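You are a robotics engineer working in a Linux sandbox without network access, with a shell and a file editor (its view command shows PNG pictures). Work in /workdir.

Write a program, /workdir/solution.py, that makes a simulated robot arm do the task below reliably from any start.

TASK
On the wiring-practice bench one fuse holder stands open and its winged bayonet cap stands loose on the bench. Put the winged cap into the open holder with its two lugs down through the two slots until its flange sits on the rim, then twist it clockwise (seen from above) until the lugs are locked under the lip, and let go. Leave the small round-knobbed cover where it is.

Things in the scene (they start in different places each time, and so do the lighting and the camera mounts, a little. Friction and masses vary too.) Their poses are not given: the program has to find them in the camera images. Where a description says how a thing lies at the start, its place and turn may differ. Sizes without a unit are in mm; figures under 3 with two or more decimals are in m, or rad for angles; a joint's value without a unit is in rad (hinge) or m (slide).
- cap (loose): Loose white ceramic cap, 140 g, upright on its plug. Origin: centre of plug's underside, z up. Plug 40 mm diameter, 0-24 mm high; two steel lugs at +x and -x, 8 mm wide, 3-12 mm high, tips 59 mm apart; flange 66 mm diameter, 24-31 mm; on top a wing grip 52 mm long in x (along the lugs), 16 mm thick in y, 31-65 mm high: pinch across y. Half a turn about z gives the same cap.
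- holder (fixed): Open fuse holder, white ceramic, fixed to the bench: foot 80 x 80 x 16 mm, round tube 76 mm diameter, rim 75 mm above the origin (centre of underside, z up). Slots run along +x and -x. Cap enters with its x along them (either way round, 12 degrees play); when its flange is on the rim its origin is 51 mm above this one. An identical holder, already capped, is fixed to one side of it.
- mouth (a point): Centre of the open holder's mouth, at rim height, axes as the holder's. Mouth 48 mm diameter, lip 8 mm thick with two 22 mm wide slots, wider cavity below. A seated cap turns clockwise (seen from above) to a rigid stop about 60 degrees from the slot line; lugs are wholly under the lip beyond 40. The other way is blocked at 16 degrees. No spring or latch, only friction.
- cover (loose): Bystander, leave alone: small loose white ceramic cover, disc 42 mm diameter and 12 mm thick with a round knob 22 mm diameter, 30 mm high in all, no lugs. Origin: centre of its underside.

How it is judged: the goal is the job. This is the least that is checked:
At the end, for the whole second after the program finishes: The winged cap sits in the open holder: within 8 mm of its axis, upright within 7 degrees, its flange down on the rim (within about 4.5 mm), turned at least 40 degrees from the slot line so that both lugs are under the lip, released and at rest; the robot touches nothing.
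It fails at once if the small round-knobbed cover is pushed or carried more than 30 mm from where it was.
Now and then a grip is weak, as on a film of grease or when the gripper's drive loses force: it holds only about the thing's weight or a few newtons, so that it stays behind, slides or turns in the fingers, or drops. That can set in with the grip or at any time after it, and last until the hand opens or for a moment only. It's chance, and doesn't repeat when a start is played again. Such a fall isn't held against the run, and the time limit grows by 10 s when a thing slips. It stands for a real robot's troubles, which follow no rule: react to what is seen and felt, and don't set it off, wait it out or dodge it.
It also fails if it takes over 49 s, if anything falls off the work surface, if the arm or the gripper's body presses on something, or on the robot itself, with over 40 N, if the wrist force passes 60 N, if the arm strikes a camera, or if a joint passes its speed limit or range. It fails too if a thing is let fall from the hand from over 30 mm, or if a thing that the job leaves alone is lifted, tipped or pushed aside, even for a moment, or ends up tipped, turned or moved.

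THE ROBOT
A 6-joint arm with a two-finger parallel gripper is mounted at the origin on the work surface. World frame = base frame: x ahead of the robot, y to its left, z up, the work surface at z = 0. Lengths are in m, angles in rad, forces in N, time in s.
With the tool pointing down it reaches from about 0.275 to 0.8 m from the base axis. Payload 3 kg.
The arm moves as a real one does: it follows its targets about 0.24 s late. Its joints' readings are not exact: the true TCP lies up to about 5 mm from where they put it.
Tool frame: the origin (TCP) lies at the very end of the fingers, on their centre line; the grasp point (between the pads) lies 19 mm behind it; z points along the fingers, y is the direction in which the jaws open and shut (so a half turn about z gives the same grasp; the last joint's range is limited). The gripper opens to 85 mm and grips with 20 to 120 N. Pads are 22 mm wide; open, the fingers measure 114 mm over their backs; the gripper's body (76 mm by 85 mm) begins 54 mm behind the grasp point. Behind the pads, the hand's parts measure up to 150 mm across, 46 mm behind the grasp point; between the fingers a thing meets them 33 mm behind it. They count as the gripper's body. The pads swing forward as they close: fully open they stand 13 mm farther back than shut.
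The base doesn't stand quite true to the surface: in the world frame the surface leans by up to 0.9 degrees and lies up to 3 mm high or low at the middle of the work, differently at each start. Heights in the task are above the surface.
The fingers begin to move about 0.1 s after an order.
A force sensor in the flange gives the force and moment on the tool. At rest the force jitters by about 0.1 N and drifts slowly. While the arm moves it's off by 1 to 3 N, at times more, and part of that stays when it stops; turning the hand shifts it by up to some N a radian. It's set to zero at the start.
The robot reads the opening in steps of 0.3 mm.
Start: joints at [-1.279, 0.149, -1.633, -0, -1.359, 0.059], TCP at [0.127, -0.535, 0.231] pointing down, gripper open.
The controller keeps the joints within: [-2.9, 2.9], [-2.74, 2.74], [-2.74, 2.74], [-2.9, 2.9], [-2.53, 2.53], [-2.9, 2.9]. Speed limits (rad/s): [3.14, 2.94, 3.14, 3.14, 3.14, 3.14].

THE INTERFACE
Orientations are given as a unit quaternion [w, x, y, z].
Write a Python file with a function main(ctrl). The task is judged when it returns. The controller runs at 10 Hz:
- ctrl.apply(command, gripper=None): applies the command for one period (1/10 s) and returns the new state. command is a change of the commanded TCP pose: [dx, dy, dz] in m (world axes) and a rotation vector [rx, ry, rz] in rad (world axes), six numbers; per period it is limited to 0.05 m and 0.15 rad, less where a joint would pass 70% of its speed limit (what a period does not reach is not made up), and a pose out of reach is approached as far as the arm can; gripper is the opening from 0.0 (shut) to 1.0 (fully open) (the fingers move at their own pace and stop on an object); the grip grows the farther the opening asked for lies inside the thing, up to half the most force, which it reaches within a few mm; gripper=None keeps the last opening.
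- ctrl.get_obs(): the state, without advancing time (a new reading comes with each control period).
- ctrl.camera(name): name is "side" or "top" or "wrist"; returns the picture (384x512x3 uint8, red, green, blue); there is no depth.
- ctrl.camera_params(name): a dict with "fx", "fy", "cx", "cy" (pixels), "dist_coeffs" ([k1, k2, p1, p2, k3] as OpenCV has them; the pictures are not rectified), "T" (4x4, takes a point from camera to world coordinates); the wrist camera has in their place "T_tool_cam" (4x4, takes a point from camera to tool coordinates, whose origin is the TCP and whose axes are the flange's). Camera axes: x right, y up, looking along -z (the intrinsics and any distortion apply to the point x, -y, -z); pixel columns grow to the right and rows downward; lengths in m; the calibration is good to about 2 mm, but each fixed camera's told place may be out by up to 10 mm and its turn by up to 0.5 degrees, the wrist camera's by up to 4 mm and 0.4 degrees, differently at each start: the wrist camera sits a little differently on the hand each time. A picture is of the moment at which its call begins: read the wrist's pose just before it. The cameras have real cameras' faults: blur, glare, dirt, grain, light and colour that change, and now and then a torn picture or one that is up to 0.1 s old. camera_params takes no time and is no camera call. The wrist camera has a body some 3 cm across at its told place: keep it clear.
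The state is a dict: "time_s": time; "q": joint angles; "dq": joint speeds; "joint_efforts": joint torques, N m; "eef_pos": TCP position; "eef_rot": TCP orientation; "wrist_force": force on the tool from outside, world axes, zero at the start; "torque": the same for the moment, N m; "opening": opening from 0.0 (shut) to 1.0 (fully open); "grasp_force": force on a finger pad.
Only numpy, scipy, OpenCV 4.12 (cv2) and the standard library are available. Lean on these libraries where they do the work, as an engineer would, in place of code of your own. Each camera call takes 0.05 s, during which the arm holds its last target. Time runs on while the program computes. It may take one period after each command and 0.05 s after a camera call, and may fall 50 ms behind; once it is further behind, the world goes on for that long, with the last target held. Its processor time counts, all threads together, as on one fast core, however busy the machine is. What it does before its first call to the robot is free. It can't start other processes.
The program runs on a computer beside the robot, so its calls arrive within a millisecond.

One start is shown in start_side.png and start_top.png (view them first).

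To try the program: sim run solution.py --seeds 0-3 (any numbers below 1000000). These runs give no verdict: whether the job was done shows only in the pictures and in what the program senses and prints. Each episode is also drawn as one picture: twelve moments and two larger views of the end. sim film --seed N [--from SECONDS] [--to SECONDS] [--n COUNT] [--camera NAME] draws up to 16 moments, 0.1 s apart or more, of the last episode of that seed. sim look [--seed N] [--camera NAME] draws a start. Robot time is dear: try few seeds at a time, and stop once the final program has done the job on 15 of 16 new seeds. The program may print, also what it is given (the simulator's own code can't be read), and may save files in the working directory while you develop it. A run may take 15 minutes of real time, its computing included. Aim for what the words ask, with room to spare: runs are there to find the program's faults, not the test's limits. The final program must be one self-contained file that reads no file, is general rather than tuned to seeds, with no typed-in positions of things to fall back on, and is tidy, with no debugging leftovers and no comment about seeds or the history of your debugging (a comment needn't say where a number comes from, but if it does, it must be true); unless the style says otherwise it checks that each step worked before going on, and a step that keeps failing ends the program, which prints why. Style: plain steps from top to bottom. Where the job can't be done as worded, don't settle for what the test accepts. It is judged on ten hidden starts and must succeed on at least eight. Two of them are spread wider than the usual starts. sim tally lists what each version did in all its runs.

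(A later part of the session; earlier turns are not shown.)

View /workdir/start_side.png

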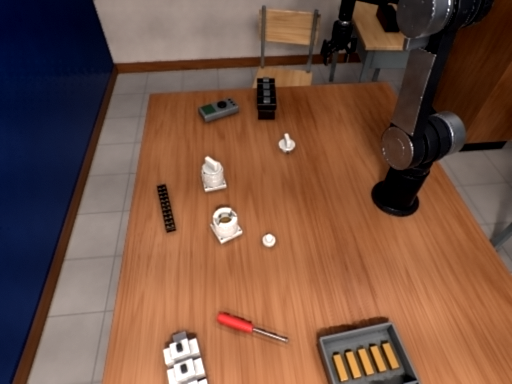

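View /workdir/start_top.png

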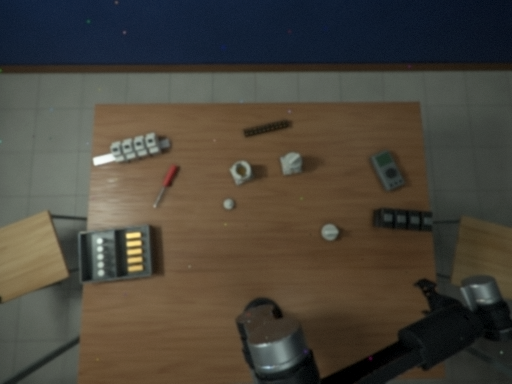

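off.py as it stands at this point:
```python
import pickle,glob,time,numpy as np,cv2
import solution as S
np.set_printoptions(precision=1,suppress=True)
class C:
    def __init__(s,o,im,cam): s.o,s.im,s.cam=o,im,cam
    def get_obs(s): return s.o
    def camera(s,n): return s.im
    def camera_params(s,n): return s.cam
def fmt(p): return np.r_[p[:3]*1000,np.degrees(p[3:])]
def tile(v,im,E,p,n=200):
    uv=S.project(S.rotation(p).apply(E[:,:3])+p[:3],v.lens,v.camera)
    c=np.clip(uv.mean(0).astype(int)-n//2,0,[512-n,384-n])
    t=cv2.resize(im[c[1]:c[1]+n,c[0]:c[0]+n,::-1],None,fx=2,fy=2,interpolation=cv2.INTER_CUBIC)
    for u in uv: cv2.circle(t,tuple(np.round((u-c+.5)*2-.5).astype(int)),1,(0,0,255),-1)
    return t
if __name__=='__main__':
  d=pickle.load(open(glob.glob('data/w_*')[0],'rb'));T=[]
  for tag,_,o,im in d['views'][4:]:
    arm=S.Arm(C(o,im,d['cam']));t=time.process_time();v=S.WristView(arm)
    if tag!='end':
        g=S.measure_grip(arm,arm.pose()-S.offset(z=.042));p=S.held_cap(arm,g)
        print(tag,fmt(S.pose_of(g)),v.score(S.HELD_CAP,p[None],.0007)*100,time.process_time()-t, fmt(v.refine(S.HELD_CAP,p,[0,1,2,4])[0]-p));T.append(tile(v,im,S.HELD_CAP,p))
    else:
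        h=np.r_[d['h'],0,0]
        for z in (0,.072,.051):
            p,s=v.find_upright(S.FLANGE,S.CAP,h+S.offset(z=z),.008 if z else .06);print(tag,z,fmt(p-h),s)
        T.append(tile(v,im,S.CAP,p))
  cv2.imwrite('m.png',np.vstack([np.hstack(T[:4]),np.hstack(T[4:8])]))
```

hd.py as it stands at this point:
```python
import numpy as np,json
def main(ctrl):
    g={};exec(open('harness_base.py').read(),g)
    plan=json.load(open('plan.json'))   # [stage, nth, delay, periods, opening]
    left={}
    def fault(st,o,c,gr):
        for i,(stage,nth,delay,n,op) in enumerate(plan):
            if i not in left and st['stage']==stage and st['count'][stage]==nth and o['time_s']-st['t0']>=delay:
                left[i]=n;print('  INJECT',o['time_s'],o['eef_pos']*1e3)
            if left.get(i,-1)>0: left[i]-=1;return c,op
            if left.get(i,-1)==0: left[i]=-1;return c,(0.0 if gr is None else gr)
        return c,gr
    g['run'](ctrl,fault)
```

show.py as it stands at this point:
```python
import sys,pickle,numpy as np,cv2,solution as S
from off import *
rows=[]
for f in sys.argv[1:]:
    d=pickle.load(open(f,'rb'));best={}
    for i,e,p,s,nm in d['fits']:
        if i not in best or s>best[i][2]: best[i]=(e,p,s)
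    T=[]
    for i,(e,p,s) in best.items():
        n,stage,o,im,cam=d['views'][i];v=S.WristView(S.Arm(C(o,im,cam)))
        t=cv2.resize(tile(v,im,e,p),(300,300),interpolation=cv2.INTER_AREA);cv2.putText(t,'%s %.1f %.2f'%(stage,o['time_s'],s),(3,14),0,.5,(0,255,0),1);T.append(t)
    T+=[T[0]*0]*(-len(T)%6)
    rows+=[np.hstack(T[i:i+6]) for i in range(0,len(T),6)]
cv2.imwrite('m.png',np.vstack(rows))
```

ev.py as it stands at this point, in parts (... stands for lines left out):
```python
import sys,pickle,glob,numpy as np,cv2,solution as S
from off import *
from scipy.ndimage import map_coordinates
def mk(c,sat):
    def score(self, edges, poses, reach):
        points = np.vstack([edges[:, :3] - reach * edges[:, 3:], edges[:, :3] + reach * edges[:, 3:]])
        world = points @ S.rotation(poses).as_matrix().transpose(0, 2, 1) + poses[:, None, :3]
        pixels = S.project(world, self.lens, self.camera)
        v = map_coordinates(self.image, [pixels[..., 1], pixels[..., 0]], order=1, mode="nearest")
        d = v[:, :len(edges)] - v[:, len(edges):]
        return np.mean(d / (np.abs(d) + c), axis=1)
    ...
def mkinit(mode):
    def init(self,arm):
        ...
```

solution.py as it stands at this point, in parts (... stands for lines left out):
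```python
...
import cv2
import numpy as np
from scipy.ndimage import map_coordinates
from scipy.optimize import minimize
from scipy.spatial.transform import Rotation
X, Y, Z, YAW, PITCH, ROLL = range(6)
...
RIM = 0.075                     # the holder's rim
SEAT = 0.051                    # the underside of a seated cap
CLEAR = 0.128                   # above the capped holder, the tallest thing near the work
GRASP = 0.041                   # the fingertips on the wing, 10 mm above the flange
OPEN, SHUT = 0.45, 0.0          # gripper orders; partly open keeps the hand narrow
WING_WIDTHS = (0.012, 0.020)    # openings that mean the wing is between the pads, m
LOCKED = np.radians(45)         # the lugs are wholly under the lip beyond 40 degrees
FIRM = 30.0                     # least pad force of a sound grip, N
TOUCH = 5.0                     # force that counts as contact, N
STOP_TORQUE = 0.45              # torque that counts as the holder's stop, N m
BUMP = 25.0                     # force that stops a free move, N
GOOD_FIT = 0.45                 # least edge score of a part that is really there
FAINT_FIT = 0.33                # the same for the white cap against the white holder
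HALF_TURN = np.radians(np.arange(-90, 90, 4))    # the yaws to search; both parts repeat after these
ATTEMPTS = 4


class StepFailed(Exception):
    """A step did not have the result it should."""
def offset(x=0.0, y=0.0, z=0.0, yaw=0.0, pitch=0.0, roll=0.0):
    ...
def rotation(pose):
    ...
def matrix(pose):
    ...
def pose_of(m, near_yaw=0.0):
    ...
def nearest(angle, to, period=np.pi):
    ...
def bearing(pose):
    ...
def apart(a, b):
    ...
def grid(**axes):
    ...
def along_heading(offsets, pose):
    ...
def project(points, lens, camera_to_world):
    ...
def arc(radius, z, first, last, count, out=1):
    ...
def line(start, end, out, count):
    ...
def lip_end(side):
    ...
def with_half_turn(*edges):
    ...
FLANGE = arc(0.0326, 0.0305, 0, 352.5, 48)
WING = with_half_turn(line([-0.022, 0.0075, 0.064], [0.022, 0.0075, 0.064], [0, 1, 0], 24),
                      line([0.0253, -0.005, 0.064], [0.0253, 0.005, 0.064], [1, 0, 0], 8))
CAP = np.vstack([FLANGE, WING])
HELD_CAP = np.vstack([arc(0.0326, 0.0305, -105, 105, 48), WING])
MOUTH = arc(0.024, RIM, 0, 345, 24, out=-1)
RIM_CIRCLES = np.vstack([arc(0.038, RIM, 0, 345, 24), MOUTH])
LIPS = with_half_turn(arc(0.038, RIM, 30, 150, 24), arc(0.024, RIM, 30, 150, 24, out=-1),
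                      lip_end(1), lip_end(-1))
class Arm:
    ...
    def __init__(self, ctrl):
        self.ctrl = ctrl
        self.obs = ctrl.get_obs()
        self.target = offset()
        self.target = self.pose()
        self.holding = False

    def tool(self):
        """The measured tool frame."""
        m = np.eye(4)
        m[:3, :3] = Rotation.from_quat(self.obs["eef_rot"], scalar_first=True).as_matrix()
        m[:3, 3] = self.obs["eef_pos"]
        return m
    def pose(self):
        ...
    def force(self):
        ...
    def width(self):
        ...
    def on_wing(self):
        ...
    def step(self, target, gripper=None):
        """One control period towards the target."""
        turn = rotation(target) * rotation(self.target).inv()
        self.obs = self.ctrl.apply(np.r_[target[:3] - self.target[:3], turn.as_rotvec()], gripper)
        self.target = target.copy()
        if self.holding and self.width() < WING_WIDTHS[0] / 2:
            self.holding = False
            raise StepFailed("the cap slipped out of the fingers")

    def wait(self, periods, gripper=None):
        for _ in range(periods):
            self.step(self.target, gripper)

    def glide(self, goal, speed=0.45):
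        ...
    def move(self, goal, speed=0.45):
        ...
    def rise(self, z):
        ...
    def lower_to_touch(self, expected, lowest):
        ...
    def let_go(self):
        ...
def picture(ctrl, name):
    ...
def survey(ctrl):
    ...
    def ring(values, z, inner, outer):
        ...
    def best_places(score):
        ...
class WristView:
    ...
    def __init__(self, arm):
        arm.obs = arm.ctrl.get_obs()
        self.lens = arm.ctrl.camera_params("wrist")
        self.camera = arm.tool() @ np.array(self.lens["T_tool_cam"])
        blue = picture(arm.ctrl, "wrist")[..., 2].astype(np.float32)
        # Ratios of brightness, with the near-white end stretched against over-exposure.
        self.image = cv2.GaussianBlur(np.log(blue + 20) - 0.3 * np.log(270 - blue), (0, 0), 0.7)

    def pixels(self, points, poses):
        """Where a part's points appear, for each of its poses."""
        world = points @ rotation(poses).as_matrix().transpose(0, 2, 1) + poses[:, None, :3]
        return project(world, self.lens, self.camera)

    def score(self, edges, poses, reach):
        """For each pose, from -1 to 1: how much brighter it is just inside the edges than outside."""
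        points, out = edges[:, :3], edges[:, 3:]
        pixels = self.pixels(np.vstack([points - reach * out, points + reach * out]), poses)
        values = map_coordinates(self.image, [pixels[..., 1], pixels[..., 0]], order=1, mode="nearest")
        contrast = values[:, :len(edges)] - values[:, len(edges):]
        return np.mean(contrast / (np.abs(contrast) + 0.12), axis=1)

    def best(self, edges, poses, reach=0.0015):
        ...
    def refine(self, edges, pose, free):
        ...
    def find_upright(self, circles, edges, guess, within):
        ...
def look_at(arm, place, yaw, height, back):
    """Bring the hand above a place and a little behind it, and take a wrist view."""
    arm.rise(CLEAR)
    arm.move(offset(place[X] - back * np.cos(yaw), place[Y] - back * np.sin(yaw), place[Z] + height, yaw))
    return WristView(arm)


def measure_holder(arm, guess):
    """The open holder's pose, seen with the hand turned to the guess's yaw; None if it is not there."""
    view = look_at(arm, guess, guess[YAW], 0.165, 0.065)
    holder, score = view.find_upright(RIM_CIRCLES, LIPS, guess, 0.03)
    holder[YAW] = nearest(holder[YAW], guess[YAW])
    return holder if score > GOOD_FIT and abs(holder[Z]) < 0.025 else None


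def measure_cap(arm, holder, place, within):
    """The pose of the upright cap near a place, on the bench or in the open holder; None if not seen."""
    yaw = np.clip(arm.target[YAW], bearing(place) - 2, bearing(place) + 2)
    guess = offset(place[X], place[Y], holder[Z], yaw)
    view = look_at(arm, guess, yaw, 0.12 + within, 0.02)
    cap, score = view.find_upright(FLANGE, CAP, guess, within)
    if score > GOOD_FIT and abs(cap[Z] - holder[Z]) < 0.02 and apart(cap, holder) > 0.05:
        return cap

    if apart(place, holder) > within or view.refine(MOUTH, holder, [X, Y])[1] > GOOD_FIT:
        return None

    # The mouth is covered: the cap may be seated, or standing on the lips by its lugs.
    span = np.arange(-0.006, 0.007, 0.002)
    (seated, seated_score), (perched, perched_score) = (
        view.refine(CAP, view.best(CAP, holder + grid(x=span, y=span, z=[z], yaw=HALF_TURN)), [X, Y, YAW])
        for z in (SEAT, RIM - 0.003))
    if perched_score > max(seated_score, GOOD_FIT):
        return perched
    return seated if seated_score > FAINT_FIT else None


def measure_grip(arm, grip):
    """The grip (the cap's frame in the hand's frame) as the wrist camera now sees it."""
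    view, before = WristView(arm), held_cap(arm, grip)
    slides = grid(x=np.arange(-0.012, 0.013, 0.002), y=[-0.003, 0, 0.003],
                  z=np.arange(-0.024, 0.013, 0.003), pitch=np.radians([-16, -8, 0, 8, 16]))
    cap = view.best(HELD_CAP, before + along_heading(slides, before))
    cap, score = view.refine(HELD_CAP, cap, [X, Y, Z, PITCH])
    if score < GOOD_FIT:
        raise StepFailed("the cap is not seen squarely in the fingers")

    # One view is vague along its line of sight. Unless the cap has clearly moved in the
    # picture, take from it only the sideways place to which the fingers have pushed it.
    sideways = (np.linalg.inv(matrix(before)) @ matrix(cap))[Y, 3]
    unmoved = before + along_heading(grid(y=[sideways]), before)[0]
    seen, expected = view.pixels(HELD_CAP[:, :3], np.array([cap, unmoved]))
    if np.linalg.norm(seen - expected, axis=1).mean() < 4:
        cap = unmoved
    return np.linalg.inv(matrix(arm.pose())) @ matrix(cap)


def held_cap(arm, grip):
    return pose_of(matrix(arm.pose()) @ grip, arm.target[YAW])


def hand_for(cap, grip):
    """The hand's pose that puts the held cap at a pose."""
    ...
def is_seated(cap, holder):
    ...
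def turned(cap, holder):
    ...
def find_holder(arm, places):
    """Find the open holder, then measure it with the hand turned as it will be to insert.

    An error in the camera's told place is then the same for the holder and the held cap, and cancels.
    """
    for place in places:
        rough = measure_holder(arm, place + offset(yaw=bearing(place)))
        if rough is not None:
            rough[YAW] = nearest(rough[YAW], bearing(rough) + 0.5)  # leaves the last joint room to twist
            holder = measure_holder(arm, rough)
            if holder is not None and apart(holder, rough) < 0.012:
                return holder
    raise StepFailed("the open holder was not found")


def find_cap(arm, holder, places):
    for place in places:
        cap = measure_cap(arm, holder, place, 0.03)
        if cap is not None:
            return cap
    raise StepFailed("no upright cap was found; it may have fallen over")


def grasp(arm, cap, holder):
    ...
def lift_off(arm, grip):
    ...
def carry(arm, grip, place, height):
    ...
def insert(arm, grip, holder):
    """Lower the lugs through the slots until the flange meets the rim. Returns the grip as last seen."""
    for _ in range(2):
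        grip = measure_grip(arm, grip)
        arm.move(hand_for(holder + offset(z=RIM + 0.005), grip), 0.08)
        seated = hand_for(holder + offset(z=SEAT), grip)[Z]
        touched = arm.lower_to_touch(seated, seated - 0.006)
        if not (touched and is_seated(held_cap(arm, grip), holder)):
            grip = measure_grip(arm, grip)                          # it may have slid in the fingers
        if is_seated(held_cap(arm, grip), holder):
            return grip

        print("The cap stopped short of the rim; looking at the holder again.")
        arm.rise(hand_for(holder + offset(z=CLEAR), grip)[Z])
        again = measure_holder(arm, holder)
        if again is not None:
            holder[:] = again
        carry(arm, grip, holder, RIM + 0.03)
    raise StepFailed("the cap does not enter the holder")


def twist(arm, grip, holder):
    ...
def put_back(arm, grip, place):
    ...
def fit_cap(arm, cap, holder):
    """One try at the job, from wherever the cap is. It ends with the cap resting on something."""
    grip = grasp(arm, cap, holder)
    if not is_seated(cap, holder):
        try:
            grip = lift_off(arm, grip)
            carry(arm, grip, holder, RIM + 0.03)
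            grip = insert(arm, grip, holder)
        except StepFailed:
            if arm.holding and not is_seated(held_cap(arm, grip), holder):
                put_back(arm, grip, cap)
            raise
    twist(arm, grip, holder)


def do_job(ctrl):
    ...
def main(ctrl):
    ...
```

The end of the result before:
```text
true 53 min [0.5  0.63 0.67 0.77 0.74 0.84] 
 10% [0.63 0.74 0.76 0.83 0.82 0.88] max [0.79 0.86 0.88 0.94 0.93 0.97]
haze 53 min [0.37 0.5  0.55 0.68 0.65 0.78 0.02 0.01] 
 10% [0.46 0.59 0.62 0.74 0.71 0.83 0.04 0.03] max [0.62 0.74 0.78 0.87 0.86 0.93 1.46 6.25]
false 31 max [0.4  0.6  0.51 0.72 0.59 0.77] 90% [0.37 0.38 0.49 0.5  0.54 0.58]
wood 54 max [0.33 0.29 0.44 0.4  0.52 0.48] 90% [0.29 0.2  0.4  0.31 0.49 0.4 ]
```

```bash
cd /workdir; python3 - <<'E'
s=open('solution.py').read()
def rep(a,b):
    global s
    assert s.count(a)==1,a
    s=s.replace(a,b)
rep("np.abs(contrast) + 0.12","np.abs(contrast) + 0.05")
rep("GOOD_FIT = 0.45 ","GOOD_FIT = 0.52 ")
rep("FAINT_FIT = 0.33 ","FAINT_FIT = 0.40 ")
rep('''    yaw = np.clip(arm.target[YAW], bearing(place) - 2, bearing(place) + 2)
    guess = offset(place[X], place[Y], holder[Z], yaw)
    view = look_at(arm, guess, yaw, 0.12 + within, 0.02)
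''','''    guess = offset(place[X], place[Y], holder[Z], place[YAW])
    view = look_at(arm, guess, guess[YAW], 0.12 + within, 0.02)
''')
rep('''    slides = grid(x=np.arange(-0.012, 0.013, 0.002), y=[-0.003, 0, 0.003],
                  z=np.arange(-0.024, 0.013, 0.003), pitch=np.radians([-16, -8, 0, 8, 16]))
    cap = view.best(HELD_CAP, before + along_heading(slides, before))
    cap, score = view.refine(HELD_CAP, cap, [X, Y, Z, PITCH])
''','''    slides = grid(x=np.arange(-0.01, 0.011, 0.002), y=[-0.003, -0.001, 0.001, 0.003],
                  z=np.arange(-0.021, 0.013, 0.003))
    slid = before + along_heading(slides, before)
    fits = [view.refine(HELD_CAP, view.best(HELD_CAP, slid + offset(pitch=tilt)), [X, Y, Z, PITCH])
            for tilt in (-0.2, 0, 0.2)]
    cap, score = max(fits, key=lambda fit: fit[1])
''')
rep('''    for place in places:
        rough = measure_holder(arm, place + offset(yaw=bearing(place)))
''','''    for place in from_two_sides(places):
        rough = measure_holder(arm, place)
''')
rep('''    for place in places:
        cap = measure_cap''','''    for place in from_two_sides(places):
        cap = measure_cap''')
rep('''def measure_holder''','''def from_two_sides(places):
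    """Each place with two yaws to look from, since glare depends on the viewpoint."""
    return [place + offset(yaw=bearing(place) + turn) for place in places for turn in (0, 1)]


def measure_holder''')
a=s.index("    for _ in range(2):\n        grip = measure_grip");b=s.index('    raise StepFailed("the cap does not enter')
s=s[:a]+'''    for attempt in range(3):
        if attempt > 0:
            print("The cap stopped short of the rim; looking at the holder again.")
            arm.rise(hand_for(holder + offset(z=CLEAR), grip)[Z])
            again = measure_holder(arm, holder)
            if again is not None:
                holder[:] = again
        carry(arm, grip, holder, RIM + 0.03)
        grip = measure_grip(arm, grip)
        arm.move(hand_for(holder + offset(z=RIM + 0.005), grip), 0.08)
        seated = hand_for(holder + offset(z=SEAT), grip)[Z]
        touched = arm.lower_to_touch(seated, seated - 0.006)
        if not (touched and is_seated(held_cap(arm, grip), holder)):
            grip = measure_grip(arm, grip)                          # it may have slid in the fingers
        if is_seated(held_cap(arm, grip), holder):
            return grip
'''+s[b:]
rep("            carry(arm, grip, holder, RIM + 0.03)\n            grip = insert","            grip = insert")
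rep('"""Lower the lugs through the slots until the flange meets the rim. Returns the grip as last seen."""','"""Bring the lugs over the slots and lower the flange onto the rim. Returns the grip as last seen."""')
open('solution.py','w').write(s)
E
cat > ea.py <<'E'
import pickle,glob,numpy as np,solution as S,collections,time
from off import *
np.set_printoptions(precision=2,linewidth=170)
R=collections.defaultdict(list)
for f in sorted(glob.glob('data/r_*')):
  d=pickle.load(open(f,'rb'))
  H=[p for i,e,p,s,nm in d['fits'] if nm==['LIPS'] and s>.5][1];seen=set()
  for i,e,p,s,nm in d['fits']:
    if i in seen: continue
    seen.add(i);n,stage,o,im0,cam=d['views'][i]
    for hz in (0,1):
        im=np.clip(im0*.5+.5*im0.mean()*1.15,0,255).astype(np.uint8) if hz else im0
        arm=S.Arm(C(o,im,cam));v=S.WristView(arm)
        if nm==['LIPS']:
            q,s2=v.find_upright(S.RIM_CIRCLES,S.LIPS,p*[1,1,0,0,0,0]+S.offset(.01,.01),.03);R['lips',s>.5,hz].append(s2)
            if s>.5: R['lips err mm',hz].append(S.apart(q,p)*1e3);R['mouth empty',hz].append(v.refine(S.MOUTH,q,[0,1])[1])
        elif nm==['HELD_CAP']:
            t=time.process_time();g=S.pose_of(S.measure_grip(arm,S.matrix(S.offset(-.0005,0,-.0422))));R['t'].append(time.process_time()-t)
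            if abs(g[2]+.0422)>1e-5: print(f,o['time_s'],hz,fmt(g))
        elif S.apart(arm.pose(),H)<.05 and stage!='grasp' and '2154811' not in f:
            span=np.arange(-0.006, 0.007, 0.002)
            r=[v.refine(S.CAP, v.best(S.CAP, H + S.grid(x=span, y=span, z=[z], yaw=S.HALF_TURN)), [0,1,3]) for z in (.051,.072)]
            R['seated',hz].append(r[0][1]);R['perch(false)',hz].append(r[1][1]);R['perch-seated',hz].append(r[1][1]-r[0][1]);R['mouth covered',hz].append(v.refine(S.MOUTH,H,[0,1])[1])
        elif p[2]<.03:
            q,s2=v.find_upright(S.FLANGE,S.CAP,p*[1,1,0,0,0,0],.03)
            if abs(q[2]-H[2])<.02 and S.apart(q,H)>.05: R['cap',s>.43,hz].append(s2)
for k in sorted(R,key=str): a=np.sort(R[k]);print(k,len(a),a[:3],a[-3:])
E
python3 ea.py
```

```text
data/r_2160899.pkl 10.5083 0 [  6.11  -1.04 -40.57  -0.01  -8.95   0.  ]
data/r_2160899.pkl 10.5083 1 [  5.97  -1.03 -40.57  -0.01  -8.82   0.  ]
('cap', np.False_, 0) 13 [0.2  0.25 0.27] [0.43 0.45 0.51]
('cap', np.False_, 1) 13 [0.19 0.21 0.22] [0.34 0.34 0.38]
('cap', np.True_, 0) 53 [0.67 0.71 0.71] [0.88 0.88 0.88]
('cap', np.True_, 1) 53 [0.56 0.6  0.61] [0.79 0.79 0.79]
('lips err mm', 0) 43 [0.01 0.02 0.02] [0.55 0.84 0.9 ]
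('lips err mm', 1) 43 [0.01 0.01 0.01] [0.39 0.41 0.48]
('lips', np.False_, 0) 2 [0.38 0.48] [0.38 0.48]
('lips', np.False_, 1) 2 [0.29 0.36] [0.29 0.36]
('lips', np.True_, 0) 43 [0.79 0.81 0.83] [0.89 0.9  0.91]
('lips', np.True_, 1) 43 [0.71 0.71 0.73] [0.82 0.83 0.84]
('mouth covered', 0) 16 [0.19 0.24 0.26] [0.45 0.45 0.45]
('mouth covered', 1) 16 [0.13 0.14 0.16] [0.3  0.31 0.35]
('mouth empty', 0) 43 [0.56 0.6  0.61] [0.73 0.75 0.76]
('mouth empty', 1) 43 [0.52 0.52 0.52] [0.65 0.67 0.68]
('perch(false)', 0) 16 [0.32 0.39 0.42] [0.53 0.56 0.56]
('perch(false)', 1) 16 [0.33 0.33 0.34] [0.44 0.47 0.47]
('perch-seated', 0) 16 [-0.39 -0.39 -0.29] [-0.14 -0.13  0.02]
('perch-seated', 1) 16 [-0.32 -0.28 -0.27] [-0.13 -0.09  0.05]
('seated', 0) 16 [0.45 0.55 0.62] [0.79 0.81 0.83]
('seated', 1) 16 [0.34 0.42 0.5 ] [0.68 0.69 0.73]
t 72 [0.09 0.1  0.1 ] [0.22 0.22 0.25]
```

```bash
cd /workdir; cat > eh.py <<'E'
import pickle,glob,numpy as np,solution as S,collections,time
from off import *
np.set_printoptions(precision=2,linewidth=170)
R=collections.defaultdict(list);T=[]
for f in sorted(glob.glob('data/r_*')):
  d=pickle.load(open(f,'rb'))
  for n,stage,o,im,cam in d['views']:
    if stage!='measure_grip': continue
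    arm=S.Arm(C(o,im,cam));v=S.WristView(arm);b=S.held_cap(arm,S.matrix(S.offset(-.0005,0,-.0422)))
    ys=np.arange(-.005,.006,.001)
    def fit(b,free,**k): return v.refine(S.HELD_CAP,v.best(S.HELD_CAP,b+S.along_heading(S.grid(y=ys,**k),b)),free)
    u=fit(b,[1]);z=fit(b,[1,2],z=np.arange(-.021,.013,.001))
    fr=max([fit(b,[0,1,2,4],x=np.arange(-.01,.011,.002),z=np.arange(-.021,.013,.003),pitch=[t]) for t in(-.2,0,.2)],key=lambda a:a[1])
    R['unmoved'].append(u[1]);R['slide-unmoved'].append(z[1]-u[1]);R['dz'].append((z[0]-b)[2]*1e3);R['free-slide'].append(fr[1]-z[1]);R['pitch'].append(np.degrees(fr[0][4]))
    for nm,e in dict(x3=S.offset(x=.003),xm3=S.offset(x=-.003),x6=S.offset(x=.006),p8=S.offset(x=-.007,pitch=.14),pm8=S.offset(x=.007,pitch=-.14),p15=S.offset(x=-.013,pitch=.26)).items():
        R['free-slide '+nm].append(fr[1]-fit(b+S.along_heading(e[None],b)[0],[1,2],z=np.arange(-.021,.013,.001))[1])
    if abs(fr[0][4])>.05: T+=[tile(v,im,S.HELD_CAP,z[0]),tile(v,im,S.HELD_CAP,fr[0])]
for k in R: a=np.sort(R[k]);print(k,len(a),a[:4],np.median(a).round(2),a[-4:])
cv2.imwrite('m.png',np.hstack(T[:4]))
E
python3 eh.py
```

View /workdir/m.png

```text
unmoved 36 [0.58 0.62 0.67 0.69] 0.8 [0.86 0.86 0.87 0.88]
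slide-unmoved 36 [0. 0. 0. 0.] 0.01 [0.1  0.1  0.11 0.15]
dz 36 [-2.67 -1.74 -1.48 -1.46] -0.2 [1.29 1.36 2.45 3.31]
free-slide 36 [-0.01 -0.   -0.   -0.  ] 0.01 [0.05 0.08 0.12 0.13]
pitch 36 [-9.   -3.54 -3.43 -3.31] 0.99 [2.52 2.55 2.66 2.86]
free-slide x3 36 [0.01 0.02 0.02 0.02] 0.16 [0.35 0.39 0.39 0.41]
free-slide xm3 36 [0.02 0.03 0.04 0.05] 0.16 [0.3  0.32 0.32 0.33]
free-slide x6 36 [0.27 0.31 0.31 0.31] 0.36 [0.43 0.45 0.46 0.47]
free-slide p8 36 [0.06 0.08 0.08 0.09] 0.16 [0.23 0.24 0.26 0.29]
free-slide pm8 36 [0.02 0.04 0.05 0.06] 0.14 [0.28 0.28 0.32 0.33]
free-slide p15 36 [0.19 0.22 0.25 0.27] 0.35 [0.48 0.51 0.53 0.63]
```

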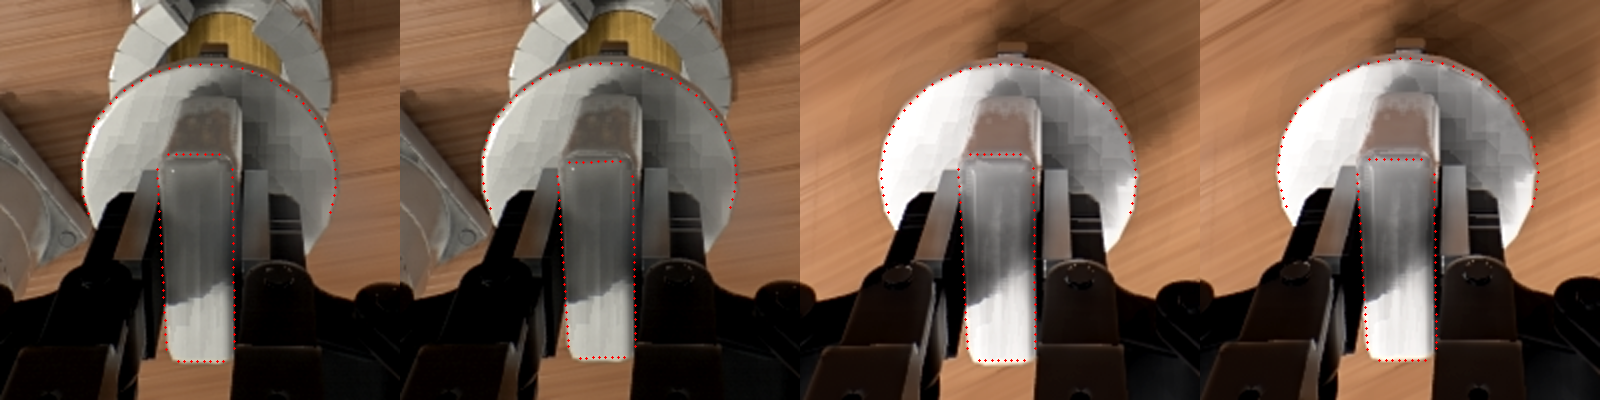

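```bash
cd /workdir; python3 - <<'E'
s=open('solution.py').read()
def rep(a,b):
    global s
    assert s.count(a)==1,a
    s=s.replace(a,b)
a=s.index("def measure_grip");b=s.index("def held_cap")
s=s[:a]+'''def measure_grip(arm, grip, margin=0.15):
    """The grip (the cap's frame in the hand's frame) as the wrist camera now sees it.

    One view shows a slide along the fingers well but a tilt between them poorly,
    so a tilt is believed only if it fits better by the margin.
    """
    view, before = WristView(arm), held_cap(arm, grip)

    def fit(free, **shifts):
        poses = before + along_heading(grid(y=np.arange(-0.004, 0.005, 0.002), **shifts), before)
        return view.refine(HELD_CAP, view.best(HELD_CAP, poses), free)

    cap, score = fit([Y, Z], z=np.arange(-0.022, 0.013, 0.001))
    tilts = [fit([X, Y, Z, PITCH], x=np.arange(-0.01, 0.011, 0.002), z=np.arange(-0.021, 0.013, 0.003),
                 pitch=[tilt]) for tilt in (-0.2, 0, 0.2)]
    tilted, tilted_score = max(tilts, key=lambda pose_and_score: pose_and_score[1])
    if tilted_score > score + margin:
        cap, score = tilted, tilted_score
    if score < FAINT_FIT:
        raise StepFailed("the cap is not seen squarely in the fingers")
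    return np.linalg.inv(matrix(arm.pose())) @ matrix(cap)


'''+s[b:]
rep("""        grip = measure_grip(arm, grip)
        arm.move(""","""        grip = measure_grip(arm, grip) if attempt == 0 else measure_grip(arm, grip, margin=0.03)
        arm.move(""")
rep('''    def pixels(self, points, poses):
        """Where a part's points appear, for each of its poses."""
        world = points @ rotation(poses).as_matrix().transpose(0, 2, 1) + poses[:, None, :3]
        return project(world, self.lens, self.camera)

''','')
rep('''        points, out = edges[:, :3], edges[:, 3:]
        pixels = self.pixels(np.vstack([points - reach * out, points + reach * out]), poses)
''','''        points = np.vstack([edges[:, :3] - reach * edges[:, 3:], edges[:, :3] + reach * edges[:, 3:]])
        world = points @ rotation(poses).as_matrix().transpose(0, 2, 1) + poses[:, None, :3]
        pixels = project(world, self.lens, self.camera)
''')
rep("if perched_score > max(seated_score, GOOD_FIT):","if perched_score > max(seated_score + 0.08, GOOD_FIT):")
rep("# the same for the white cap against the white holder","# the same for a cap known to be there, perhaps against white")
open('solution.py','w').write(s)
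E
echo '[["carry",1,0.3,125,0.186]]' > plan.json; sim run hd.py --seeds 18 | grep -v "LIPS\|HELD"
echo '[["carry",1,0.3,125,0.182]]' > plan.json; sim run hd.py --seeds 22 | grep -v "LIPS\|HELD"; python3 show.py $(ls -tr data/r_*|tail -2)
```

View /workdir/m.png

```text
seed 18: ran (23.94 s, 0.29 s of it while the program computed)
  peaks (forces smoothed over 0.04 s; joint_speed as a share of its limit): {'wrist_N': 59.78, 'joint_speed': 0.29}
  printed:
      find_holder 0.3-3.9 
        5.2 ['CAP'] [446.9 -18.5   3.3   5.    0.    0. ] 0.79
      measure_cap 3.9-5.2 
      find_cap 3.9-5.2 
        6.3 ['CAP'] [446.1 -18.5   1.    4.3   0.    0. ] 0.75
      grasp 5.2-8.0 
      measure_grip 8.9-9.2 [ -0.5  -0.7 -41.   -0.    0.1   0. ]
      lift_off 8.0-9.2 
      INJECT 9.5667 [445.8 -18.8  73.8]
      carry 9.2-11.9 
      measure_grip 11.9-12.1 [ -0.5  -1.  -40.7  -0.    0.1   0. ]
      lower_to_touch 13.0-17.4 True z-expected -2.7
      insert 9.2-17.4 
      twist 17.4-21.3 
    Stopped: the hand met something on its way.
    data/r_2165166.pkl
seed 18 drawn, picture: /workdir/pics/film_27_18.png
1 run
seed 22: stopped at 25.15 s: the force at the wrist passed 60 N (25.15 s, 0.63 s of it while the program computed)
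  peaks (forces smoothed over 0.04 s; joint_speed as a share of its limit): {'wrist_N': 60.61, 'joint_speed': 0.42}
  printed:
      find_holder 0.4-4.7 
        6.4 ['CAP'] [ 425.5 -275.5   -2.6 -119.2    0.     0. ] 0.83
      measure_cap 4.7-6.4 
      find_cap 4.7-6.4 
        8.9 ['CAP'] [ 426.7 -276.2    0.4 -119.1    0.     0. ] 0.84
      grasp 6.5-10.6 
      measure_grip 11.6-12.0 [ -0.   -0.7 -42.5  -0.    0.1   0.1]
      lift_off 10.6-12.0 
      INJECT 12.275 [ 426.3 -275.9   62.6]
      carry 12.0-15.4 
      measure_grip 15.4-15.7 [ -0.   -0.7 -42.2  -0.    0.1   0.1]
      lower_to_touch 16.6-20.5 True z-expected 1.2
      insert 12.0-20.5 
      twist 20.5-24.3 
    data/r_2165462.pkl
seed 22 drawn, picture: /workdir/pics/film_28_22.png
1 run
```

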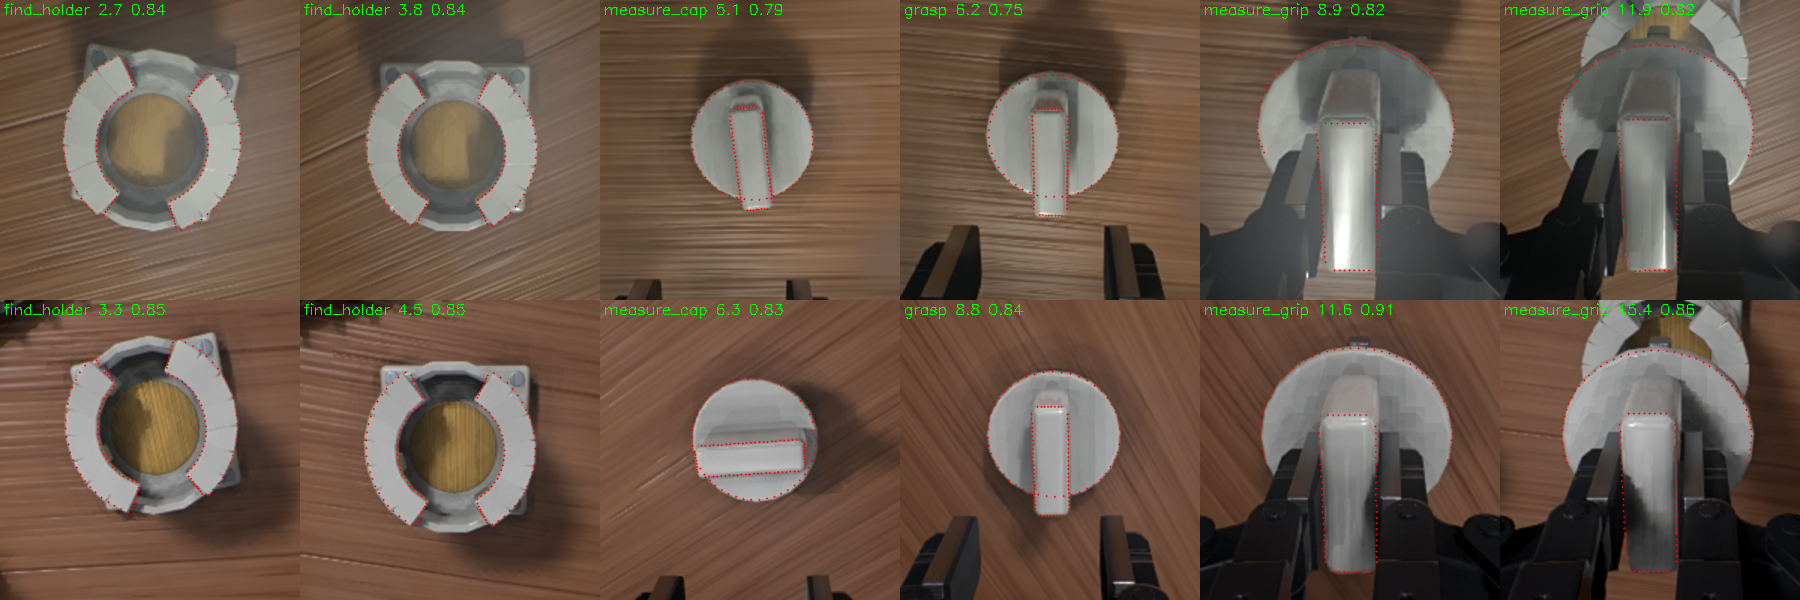

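```bash
cd /workdir; python3 - <<'E'
s=open('solution.py').read()
a="""        self.holding = False
        self.wait(4, OPEN)
"""
assert s.count(a)==1
s=s.replace(a,"""        self.holding = False
        self.wait(3, OPEN)
        for _ in range(20):
            self.wait(1, OPEN)
            if self.width() > 0.03:
                return
        raise StepFailed("the fingers do not open")
""")
open('solution.py','w').write(s)
E
cat solution.py; awk 'length>115' solution.py
```

```text
"""Put the winged bayonet cap into the open fuse holder and twist it until it locks.

The top camera gives rough places, the wrist camera exact poses (by fitting the parts'
edges to its picture), and the force sensor finds the rim and the stop.

A pose is [x, y, z, yaw, pitch, roll] in the world. The hand's pose is that of the TCP,
with its angles taken so that pitch and roll are zero when the fingers point down.
"""
import cv2
import numpy as np
from scipy.ndimage import map_coordinates
from scipy.optimize import minimize
from scipy.spatial.transform import Rotation

X, Y, Z, YAW, PITCH, ROLL = range(6)

# Heights above the bench, m.
RIM = 0.075                     # the holder's rim
SEAT = 0.051                    # the underside of a seated cap
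CLEAR = 0.128                   # above the capped holder, the tallest thing near the work
GRASP = 0.041                   # the fingertips on the wing, 10 mm above the flange

OPEN, SHUT = 0.45, 0.0          # gripper orders; partly open keeps the hand narrow
WING_WIDTHS = (0.012, 0.020)    # openings that mean the wing is between the pads, m
LOCKED = np.radians(45)         # the lugs are wholly under the lip beyond 40 degrees
FIRM = 30.0                     # least pad force of a sound grip, N
TOUCH = 5.0                     # force that counts as contact, N
STOP_TORQUE = 0.45              # torque that counts as the holder's stop, N m
BUMP = 25.0                     # force that stops a free move, N
GOOD_FIT = 0.52                 # least edge score of a part that is really there
FAINT_FIT = 0.40                # the same for a cap known to be there, perhaps against white
HALF_TURN = np.radians(np.arange(-90, 90, 4))    # the yaws to search; both parts repeat after these
ATTEMPTS = 4


class StepFailed(Exception):
    """A step did not have the result it should."""


# ---------------------------------------------------------------- geometry

def offset(x=0.0, y=0.0, z=0.0, yaw=0.0, pitch=0.0, roll=0.0):
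    return np.array([x, y, z, yaw, pitch, roll])


def rotation(pose):
    return Rotation.from_euler("ZYX", pose[..., 3:])


def matrix(pose):
    m = np.eye(4)
    m[:3, :3], m[:3, 3] = rotation(pose).as_matrix(), pose[:3]
    return m


def pose_of(m, near_yaw=0.0):
    pose = np.r_[m[:3, 3], Rotation.from_matrix(m[:3, :3]).as_euler("ZYX")]
    pose[YAW] = nearest(pose[YAW], near_yaw, 2 * np.pi)
    return pose


def nearest(angle, to, period=np.pi):
    """The angle, give or take whole periods, that lies nearest to another."""
    return to + (angle - to + period / 2) % period - period / 2


def bearing(pose):
    return np.arctan2(pose[Y], pose[X])


def apart(a, b):
    return np.linalg.norm(a[:2] - b[:2])


def grid(**axes):
    """All the pose offsets that combine the given values."""
    values = [axes.get(name, [0.0]) for name in ("x", "y", "z", "yaw", "pitch", "roll")]
    return np.stack(np.meshgrid(*values), -1).reshape(-1, 6)


def along_heading(offsets, pose):
    """The offsets with their x and y taken along and across a pose's heading."""
    return np.c_[rotation(offset(yaw=pose[YAW])).apply(offsets[:, :3]), offsets[:, 3:]]


def project(points, lens, camera_to_world):
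    """The pixels at which world points appear."""
    p = (points - camera_to_world[:3, 3]) @ camera_to_world[:3, :3]
    x, y = -p[..., 0] / p[..., 2], p[..., 1] / p[..., 2]
    k1, k2, p1, p2, k3 = lens["dist_coeffs"]
    r2 = x * x + y * y
    gain = 1 + r2 * (k1 + r2 * (k2 + r2 * k3))
    u = x * gain + 2 * p1 * x * y + p2 * (r2 + 2 * x * x)
    v = y * gain + 2 * p2 * x * y + p1 * (r2 + 2 * y * y)
    return np.stack([lens["fx"] * u + lens["cx"], lens["fy"] * v + lens["cy"]], -1)


# ---------------------------------------------------------------- the parts' edges
# Each row is a point on the outline of a bright upper face and the direction out of that face.

def arc(radius, z, first, last, count, out=1):
    angle = np.radians(np.linspace(first, last, count))
    radial = np.c_[np.cos(angle), np.sin(angle), np.zeros(count)]
    return np.c_[radius * radial + [0, 0, z], out * radial]


def line(start, end, out, count):
    return np.c_[np.linspace(start, end, count), np.tile(out, (count, 1))]


def lip_end(side):
    """The radial end of a lip, beside a slot 22 mm wide at the mouth's 24 mm radius."""
    sin = 0.011 / 0.024
    cos = np.sqrt(1 - sin * sin)
    along, up = np.array([side * cos, sin, 0]), np.array([0, 0, RIM])
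    return line(0.026 * along + up, 0.036 * along + up, [side * sin, -cos, 0], 8)


def with_half_turn(*edges):
    edges = np.vstack(edges)
    return np.vstack([edges, edges * [-1, -1, 1, -1, -1, 1]])


# The cap's edges are rounded, so its upper faces look a little smaller than their sizes.
FLANGE = arc(0.0326, 0.0305, 0, 352.5, 48)
WING = with_half_turn(line([-0.022, 0.0075, 0.064], [0.022, 0.0075, 0.064], [0, 1, 0], 24),
                      line([0.0253, -0.005, 0.064], [0.0253, 0.005, 0.064], [1, 0, 0], 8))
CAP = np.vstack([FLANGE, WING])
HELD_CAP = np.vstack([arc(0.0326, 0.0305, -105, 105, 48), WING])
MOUTH = arc(0.024, RIM, 0, 345, 24, out=-1)
RIM_CIRCLES = np.vstack([arc(0.038, RIM, 0, 345, 24), MOUTH])
LIPS = with_half_turn(arc(0.038, RIM, 30, 150, 24), arc(0.024, RIM, 30, 150, 24, out=-1),
                      lip_end(1), lip_end(-1))


# ---------------------------------------------------------------- the arm

class Arm:
    """Moves the hand and keeps track of its commanded pose."""

    def __init__(self, ctrl):
        self.ctrl = ctrl
        self.obs = ctrl.get_obs()
        self.target = offset()
        self.target = self.pose()
        self.holding = False

    def tool(self):
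        """The measured tool frame."""
        m = np.eye(4)
        m[:3, :3] = Rotation.from_quat(self.obs["eef_rot"], scalar_first=True).as_matrix()
        m[:3, 3] = self.obs["eef_pos"]
        return m

    def pose(self):
        return pose_of(self.tool() @ np.diag([1, -1, -1, 1]), self.target[YAW])

    def force(self):
        return np.array(self.obs["wrist_force"])

    def width(self):
        return 0.085 * self.obs["opening"]

    def on_wing(self):
        return WING_WIDTHS[0] < self.width() < WING_WIDTHS[1]

    def step(self, target, gripper=None):
        """One control period towards the target."""
        turn = rotation(target) * rotation(self.target).inv()
        self.obs = self.ctrl.apply(np.r_[target[:3] - self.target[:3], turn.as_rotvec()], gripper)
        self.target = target.copy()
        if self.holding and self.width() < WING_WIDTHS[0] / 2:
            self.holding = False
            raise StepFailed("the cap slipped out of the fingers")

    def wait(self, periods, gripper=None):
        for _ in range(periods):
            self.step(self.target, gripper)

    def glide(self, goal, speed=0.45):
        """Command a smooth straight move, and back away if it meets something."""
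        start, free = self.target, self.force()
        way = goal - start
        periods = 1.5 * max(np.linalg.norm(way[:3]) / (0.1 * speed), np.linalg.norm(way[3:]) / 0.14, 2)
        for s in np.linspace(0, 1, int(np.ceil(periods)) + 1)[1:]:
            before = self.pose()
            self.step(start + way * s * s * (3 - 2 * s))
            if np.linalg.norm(self.force() - free) > BUMP:
                self.step(before)
                self.wait(4)
                raise StepFailed("the hand met something on its way")

    def move(self, goal, speed=0.45):
        """Move to a pose and come to rest there."""
        for _ in range(3):
            self.glide(goal, speed)
            self.wait(3)
            for _ in range(10):
                before = self.pose()
                self.wait(1)
                change = self.pose() - before
                if np.linalg.norm(change[:3]) < 0.001 and np.linalg.norm(change[3:]) < 0.004:
                    break
            error = self.pose() - goal
            if np.linalg.norm(error[:3]) < 0.005 and np.linalg.norm(error[3:]) < 0.03:
                return
            self.target = self.pose()       # the controller dropped part of the way
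        raise StepFailed(f"the hand cannot reach {np.round(goal[:3], 3)}")

    def rise(self, z):
        """Go straight up to at least this height."""
        if self.target[Z] < z:
            self.glide(self.target + offset(z=z - self.target[Z]), 0.25)

    def lower_to_touch(self, expected, lowest):
        """Sink until something bears the load, slowest where it should. True if something does."""
        free = self.force()
        while self.pose()[Z] > lowest and self.target[Z] > lowest - 0.005:
            self.step(self.target - offset(z=0.001 if self.target[Z] > expected + 0.002 else 0.0005))
            if self.force()[Z] - free[Z] > TOUCH:
                self.step(self.target + offset(z=self.pose()[Z] + 0.0015 - self.target[Z]))
                self.wait(3)
                return True
        return False

    def let_go(self):
        self.holding = False
        self.wait(3, OPEN)
        for _ in range(20):
            self.wait(1, OPEN)
            if self.width() > 0.03:
                return
        raise StepFailed("the fingers do not open")


# ---------------------------------------------------------------- seeing

def picture(ctrl, name):
    """The median of three pictures, which removes a torn one and some grain."""
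    a, b, c = (ctrl.camera(name) for _ in range(3))
    return np.maximum(np.minimum(a, b), np.minimum(np.maximum(a, b), c))


def survey(ctrl):
    """The likeliest places of the open holder and of the loose cap, from the top camera."""
    image, lens = picture(ctrl, "top"), ctrl.camera_params("top")

    # Ceramic is both bluer in hue and brighter in blue than the wood around it.
    smooth = cv2.GaussianBlur(image, (0, 0), 0.7).astype(np.float32) + 4
    hue = np.clip(160 * smooth[..., 2] / smooth[..., 0], 0, 255).astype(np.uint8)
    wood_hue = cv2.medianBlur(hue, 51).astype(np.float32)
    blue = smooth[..., 2] / (cv2.medianBlur(image[..., 2].copy(), 51).astype(np.float32) + 4)
    grey = np.clip((hue - wood_hue) / np.maximum(155 - wood_hue, 25), 0, 1)
    white = grey * np.clip((blue - 1) / 0.3, 0, 1)

    cell = 0.003
    xs, ys = np.meshgrid(np.arange(0.1, 0.9, cell), np.arange(-0.48, 0.48, cell))
    in_reach = (np.hypot(xs, ys) > 0.27) & (np.hypot(xs, ys) < 0.81)

    def ring(values, z, inner, outer):
        """The mean of a picture's values over a level ring, around each place on the bench."""
        pixels = project(np.dstack([xs, ys, np.full_like(xs, z)]), lens, np.array(lens["T"]))
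        plan = cv2.remap(values, pixels.astype(np.float32), None, cv2.INTER_LINEAR)
        n = int(outer / cell) + 1
        radius = cell * np.hypot(*np.mgrid[-n:n + 1, -n:n + 1])
        kernel = ((radius >= inner) & (radius < outer)).astype(np.float32)
        return cv2.filter2D(plan, -1, kernel / kernel.sum())

    def best_places(score):
        score, places = np.where(in_reach, score, -np.inf), []
        least = 0.5 * score.max()
        while len(places) < 3 and score.max() >= least or not places:
            i = np.unravel_index(score.argmax(), score.shape)
            places.append(offset(xs[i], ys[i]))
            score[np.hypot(xs - xs[i], ys - ys[i]) < 0.05] = -np.inf
        return places

    # The holder is a white ring round a brass contact, the cap a white disc of its own size.
    holder = ring(white, RIM, 0.026, 0.036) - ring(grey, RIM, 0, 0.014) - ring(white, RIM, 0.06, 0.075)
    cap = (np.minimum(ring(white, 0.03, 0, 0.02), ring(white, 0.03, 0.022, 0.031))
           - 2 * ring(white, 0.03, 0.038, 0.05))
    return best_places(holder), best_places(cap)


class WristView:
    """A wrist picture, taken at rest, to which the parts' edges are fitted."""

    def __init__(self, arm):
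        arm.obs = arm.ctrl.get_obs()
        self.lens = arm.ctrl.camera_params("wrist")
        self.camera = arm.tool() @ np.array(self.lens["T_tool_cam"])
        blue = picture(arm.ctrl, "wrist")[..., 2].astype(np.float32)
        # Ratios of brightness, with the near-white end stretched against over-exposure.
        self.image = cv2.GaussianBlur(np.log(blue + 20) - 0.3 * np.log(270 - blue), (0, 0), 0.7)

    def score(self, edges, poses, reach):
        """For each pose, from -1 to 1: how much brighter it is just inside the edges than outside."""
        points = np.vstack([edges[:, :3] - reach * edges[:, 3:], edges[:, :3] + reach * edges[:, 3:]])
        world = points @ rotation(poses).as_matrix().transpose(0, 2, 1) + poses[:, None, :3]
        pixels = project(world, self.lens, self.camera)
        values = map_coordinates(self.image, [pixels[..., 1], pixels[..., 0]], order=1, mode="nearest")
        contrast = values[:, :len(edges)] - values[:, len(edges):]
        return np.mean(contrast / (np.abs(contrast) + 0.05), axis=1)

    def best(self, edges, poses, reach=0.0015):
        return poses[self.score(edges, poses, reach).argmax()]

    def refine(self, edges, pose, free):
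        """The best pose near the given one, changing only the free coordinates, and its score."""
        steps = along_heading(np.diag([0.001, 0.001, 0.002, 0.03, 0.03, 0.03])[free], pose)
        simplex = np.vstack([np.zeros(len(free)), np.eye(len(free))])
        for reach in (0.0015, 0.0007):
            result = minimize(lambda k: -self.score(edges, (pose + k @ steps)[None], reach)[0], simplex[0],
                              method="Nelder-Mead",
                              options={"initial_simplex": simplex, "xatol": 0.05, "fatol": 0.001})
            pose = pose + result.x @ steps
        return pose, -result.fun

    def find_upright(self, circles, edges, guess, within):
        """An upright part near the guess: its place from its circles, then its turn from all its edges."""
        span, nearby = np.arange(-within, within + 0.001, 0.002), [-0.002, 0, 0.002]
        pose = self.best(circles, guess + grid(x=span, y=span), 0.002)
        pose = self.best(edges, pose + grid(x=nearby, y=nearby, yaw=HALF_TURN))
        return self.refine(edges, pose, [X, Y, Z, YAW])


def look_at(arm, place, yaw, height, back):
    """Bring the hand above a place and a little behind it, and take a wrist view."""
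    arm.rise(CLEAR)
    arm.move(offset(place[X] - back * np.cos(yaw), place[Y] - back * np.sin(yaw), place[Z] + height, yaw))
    return WristView(arm)


def from_two_sides(places):
    """Each place with two yaws to look from, since glare depends on the viewpoint."""
    return [place + offset(yaw=bearing(place) + turn) for place in places for turn in (0, 1)]


def measure_holder(arm, guess):
    """The open holder's pose, seen with the hand turned to the guess's yaw; None if it is not there."""
    view = look_at(arm, guess, guess[YAW], 0.165, 0.065)
    holder, score = view.find_upright(RIM_CIRCLES, LIPS, guess, 0.03)
    holder[YAW] = nearest(holder[YAW], guess[YAW])
    return holder if score > GOOD_FIT and abs(holder[Z]) < 0.025 else None


def measure_cap(arm, holder, place, within):
    """The pose of the upright cap near a place, on the bench or in the open holder; None if not seen."""
    guess = offset(place[X], place[Y], holder[Z], place[YAW])
    view = look_at(arm, guess, guess[YAW], 0.12 + within, 0.02)
    cap, score = view.find_upright(FLANGE, CAP, guess, within)
    if score > GOOD_FIT and abs(cap[Z] - holder[Z]) < 0.02 and apart(cap, holder) > 0.05:
        return cap

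    if apart(place, holder) > within or view.refine(MOUTH, holder, [X, Y])[1] > GOOD_FIT:
        return None

    # The mouth is covered: the cap may be seated, or standing on the lips by its lugs.
    span = np.arange(-0.006, 0.007, 0.002)
    (seated, seated_score), (perched, perched_score) = (
        view.refine(CAP, view.best(CAP, holder + grid(x=span, y=span, z=[z], yaw=HALF_TURN)), [X, Y, YAW])
        for z in (SEAT, RIM - 0.003))
    if perched_score > max(seated_score + 0.08, GOOD_FIT):
        return perched
    return seated if seated_score > FAINT_FIT else None


def measure_grip(arm, grip, margin=0.15):
    """The grip (the cap's frame in the hand's frame) as the wrist camera now sees it.

    One view shows a slide along the fingers well but a tilt between them poorly,
    so a tilt is believed only if it fits better by the margin.
    """
    view, before = WristView(arm), held_cap(arm, grip)

    def fit(free, **shifts):
        poses = before + along_heading(grid(y=np.arange(-0.004, 0.005, 0.002), **shifts), before)
        return view.refine(HELD_CAP, view.best(HELD_CAP, poses), free)

    cap, score = fit([Y, Z], z=np.arange(-0.022, 0.013, 0.001))
    tilts = [fit([X, Y, Z, PITCH], x=np.arange(-0.01, 0.011, 0.002), z=np.arange(-0.021, 0.013, 0.003),
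                 pitch=[tilt]) for tilt in (-0.2, 0, 0.2)]
    tilted, tilted_score = max(tilts, key=lambda pose_and_score: pose_and_score[1])
    if tilted_score > score + margin:
        cap, score = tilted, tilted_score
    if score < FAINT_FIT:
        raise StepFailed("the cap is not seen squarely in the fingers")
    return np.linalg.inv(matrix(arm.pose())) @ matrix(cap)


def held_cap(arm, grip):
    return pose_of(matrix(arm.pose()) @ grip, arm.target[YAW])


def hand_for(cap, grip):
    """The hand's pose that puts the held cap at a pose."""
    return pose_of(matrix(cap) @ np.linalg.inv(grip), cap[YAW])


def is_seated(cap, holder):
    return apart(cap, holder) < 0.012 and abs(cap[Z] - holder[Z] - SEAT) < 0.008


def turned(cap, holder):
    """How far the lugs are clockwise of the slots."""
    return nearest(holder[YAW] - cap[YAW], np.radians(25))


# ---------------------------------------------------------------- the steps

def find_holder(arm, places):
    """Find the open holder, then measure it with the hand turned as it will be to insert.

    An error in the camera's told place is then the same for the holder and the held cap, and cancels.
    """
    for place in from_two_sides(places):
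        rough = measure_holder(arm, place)
        if rough is not None:
            rough[YAW] = nearest(rough[YAW], bearing(rough) + 0.5)  # leaves the last joint room to twist
            holder = measure_holder(arm, rough)
            if holder is not None and apart(holder, rough) < 0.012:
                return holder
    raise StepFailed("the open holder was not found")


def find_cap(arm, holder, places):
    for place in from_two_sides(places):
        cap = measure_cap(arm, holder, place, 0.03)
        if cap is not None:
            return cap
    raise StepFailed("no upright cap was found; it may have fallen over")


def grasp(arm, cap, holder):
    """Look again with the jaws square to the wing, and pinch it. Returns the grip."""
    yaw = nearest(cap[YAW], np.clip(holder[YAW], bearing(cap) - 1, bearing(cap) + 1))
    view = look_at(arm, cap, yaw, 0.125, 0.0)
    cap, score = view.find_upright(FLANGE, CAP, cap, 0.008)
    cap[YAW] = nearest(cap[YAW], yaw)
    if score < FAINT_FIT or abs(cap[YAW] - yaw) > np.radians(15):
        raise StepFailed("two looks at the cap disagree")
    arm.move(cap + offset(z=GRASP), 0.15)
    arm.wait(4, SHUT)
    if not arm.on_wing():
        raise StepFailed(f"the fingers closed to {1000 * arm.width():.0f} mm, not on the wing")
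    arm.holding = True
    return np.linalg.inv(matrix(arm.pose())) @ matrix(cap)


def lift_off(arm, grip):
    """Raise the cap a little and check that it came along. Returns the grip as now seen."""
    arm.move(arm.target + offset(z=0.012), 0.06)
    if arm.obs["grasp_force"] < FIRM:
        raise StepFailed("the grip is weak")
    seen = measure_grip(arm, grip)
    if grip[Z, 3] - seen[Z, 3] > 0.008:
        raise StepFailed("the cap slid in the fingers")
    return seen


def carry(arm, grip, place, height):
    """Take the held cap over everything else to a height above a place."""
    high = hand_for(place + offset(z=CLEAR), grip)
    arm.rise(high[Z])
    arm.glide(high, 0.3)
    arm.move(hand_for(place + offset(z=height), grip), 0.15)


def insert(arm, grip, holder):
    """Bring the lugs over the slots and lower the flange onto the rim. Returns the grip as last seen."""
    for attempt in range(3):
        if attempt > 0:
            print("The cap stopped short of the rim; looking at the holder again.")
            arm.rise(hand_for(holder + offset(z=CLEAR), grip)[Z])
            again = measure_holder(arm, holder)
            if again is not None:
                holder[:] = again
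        carry(arm, grip, holder, RIM + 0.03)
        grip = measure_grip(arm, grip) if attempt == 0 else measure_grip(arm, grip, margin=0.03)
        arm.move(hand_for(holder + offset(z=RIM + 0.005), grip), 0.08)
        seated = hand_for(holder + offset(z=SEAT), grip)[Z]
        touched = arm.lower_to_touch(seated, seated - 0.006)
        if not (touched and is_seated(held_cap(arm, grip), holder)):
            grip = measure_grip(arm, grip)                          # it may have slid in the fingers
        if is_seated(held_cap(arm, grip), holder):
            return grip
    raise StepFailed("the cap does not enter the holder")


def twist(arm, grip, holder):
    """Turn the cap clockwise about its axis until the stop is felt, yielding to side and end loads."""
    grip = grip.copy()
    grip[Y, 3] = 0                      # the wing is truly midway between the pads, wherever it is seen
    cap = pose_of(matrix(arm.target) @ grip, arm.target[YAW])
    free_force, free_torque = arm.force(), arm.obs["torque"][Z]
    while arm.obs["torque"][Z] - free_torque < STOP_TORQUE:
        load = arm.force() - free_force
        if turned(cap, holder) > np.radians(72) or np.linalg.norm(load) > BUMP:
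            raise StepFailed("the twist did not end at the stop")
        cap[:3] += 0.00005 * (load - np.clip(load, -TOUCH, TOUCH))
        cap[YAW] -= 0.05 if turned(cap, holder) < LOCKED else 0.015
        arm.step(hand_for(cap, grip))
    cap[YAW] = held_cap(arm, grip)[YAW] + 0.01
    arm.step(hand_for(cap, grip))
    arm.wait(2)
    if turned(cap, holder) < LOCKED or not arm.on_wing():
        raise StepFailed("the cap jammed before the stop")


def put_back(arm, grip, place):
    """Stand the held cap where it was taken from."""
    if apart(held_cap(arm, grip), place) > 0.01:
        carry(arm, grip, offset(*place[:3], yaw=bearing(place)), 0.022)
    standing = hand_for(place, grip)[Z]
    arm.lower_to_touch(standing, standing - 0.002)


def fit_cap(arm, cap, holder):
    """One try at the job, from wherever the cap is. It ends with the cap resting on something."""
    grip = grasp(arm, cap, holder)
    if not is_seated(cap, holder):
        try:
            grip = lift_off(arm, grip)
            grip = insert(arm, grip, holder)
        except StepFailed:
            if arm.holding and not is_seated(held_cap(arm, grip), holder):
                put_back(arm, grip, cap)
            raise
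    twist(arm, grip, holder)


def do_job(ctrl):
    arm = Arm(ctrl)
    out_of_view = arm.target
    holder_places, cap_places = survey(ctrl)
    arm.wait(1, OPEN)
    holder = find_holder(arm, holder_places)
    cap = find_cap(arm, holder, cap_places)

    for _ in range(ATTEMPTS):
        try:
            fit_cap(arm, cap, holder)
            felt_stop = True
        except StepFailed as trouble:
            print(f"This try failed: {trouble}.")
            felt_stop = False
        arm.let_go()

        cap = measure_cap(arm, holder, arm.pose(), 0.07)
        if cap is not None and is_seated(cap, holder) and turned(cap, holder) > LOCKED:
            print(f"Locked: the cap is seen seated, {np.degrees(turned(cap, holder)):.0f} degrees from the slots.")
            return
        if felt_stop:
            print("The rim and the stop were felt, but the last picture does not confirm the lock.")
            return
        if cap is None:
            arm.move(out_of_view)
            cap = find_cap(arm, holder, survey(ctrl)[1])
    raise StepFailed(f"the cap is not locked after {ATTEMPTS} tries")


def main(ctrl):
    try:
        do_job(ctrl)
    except StepFailed as trouble:
        print(f"Stopped: {trouble}.")
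```

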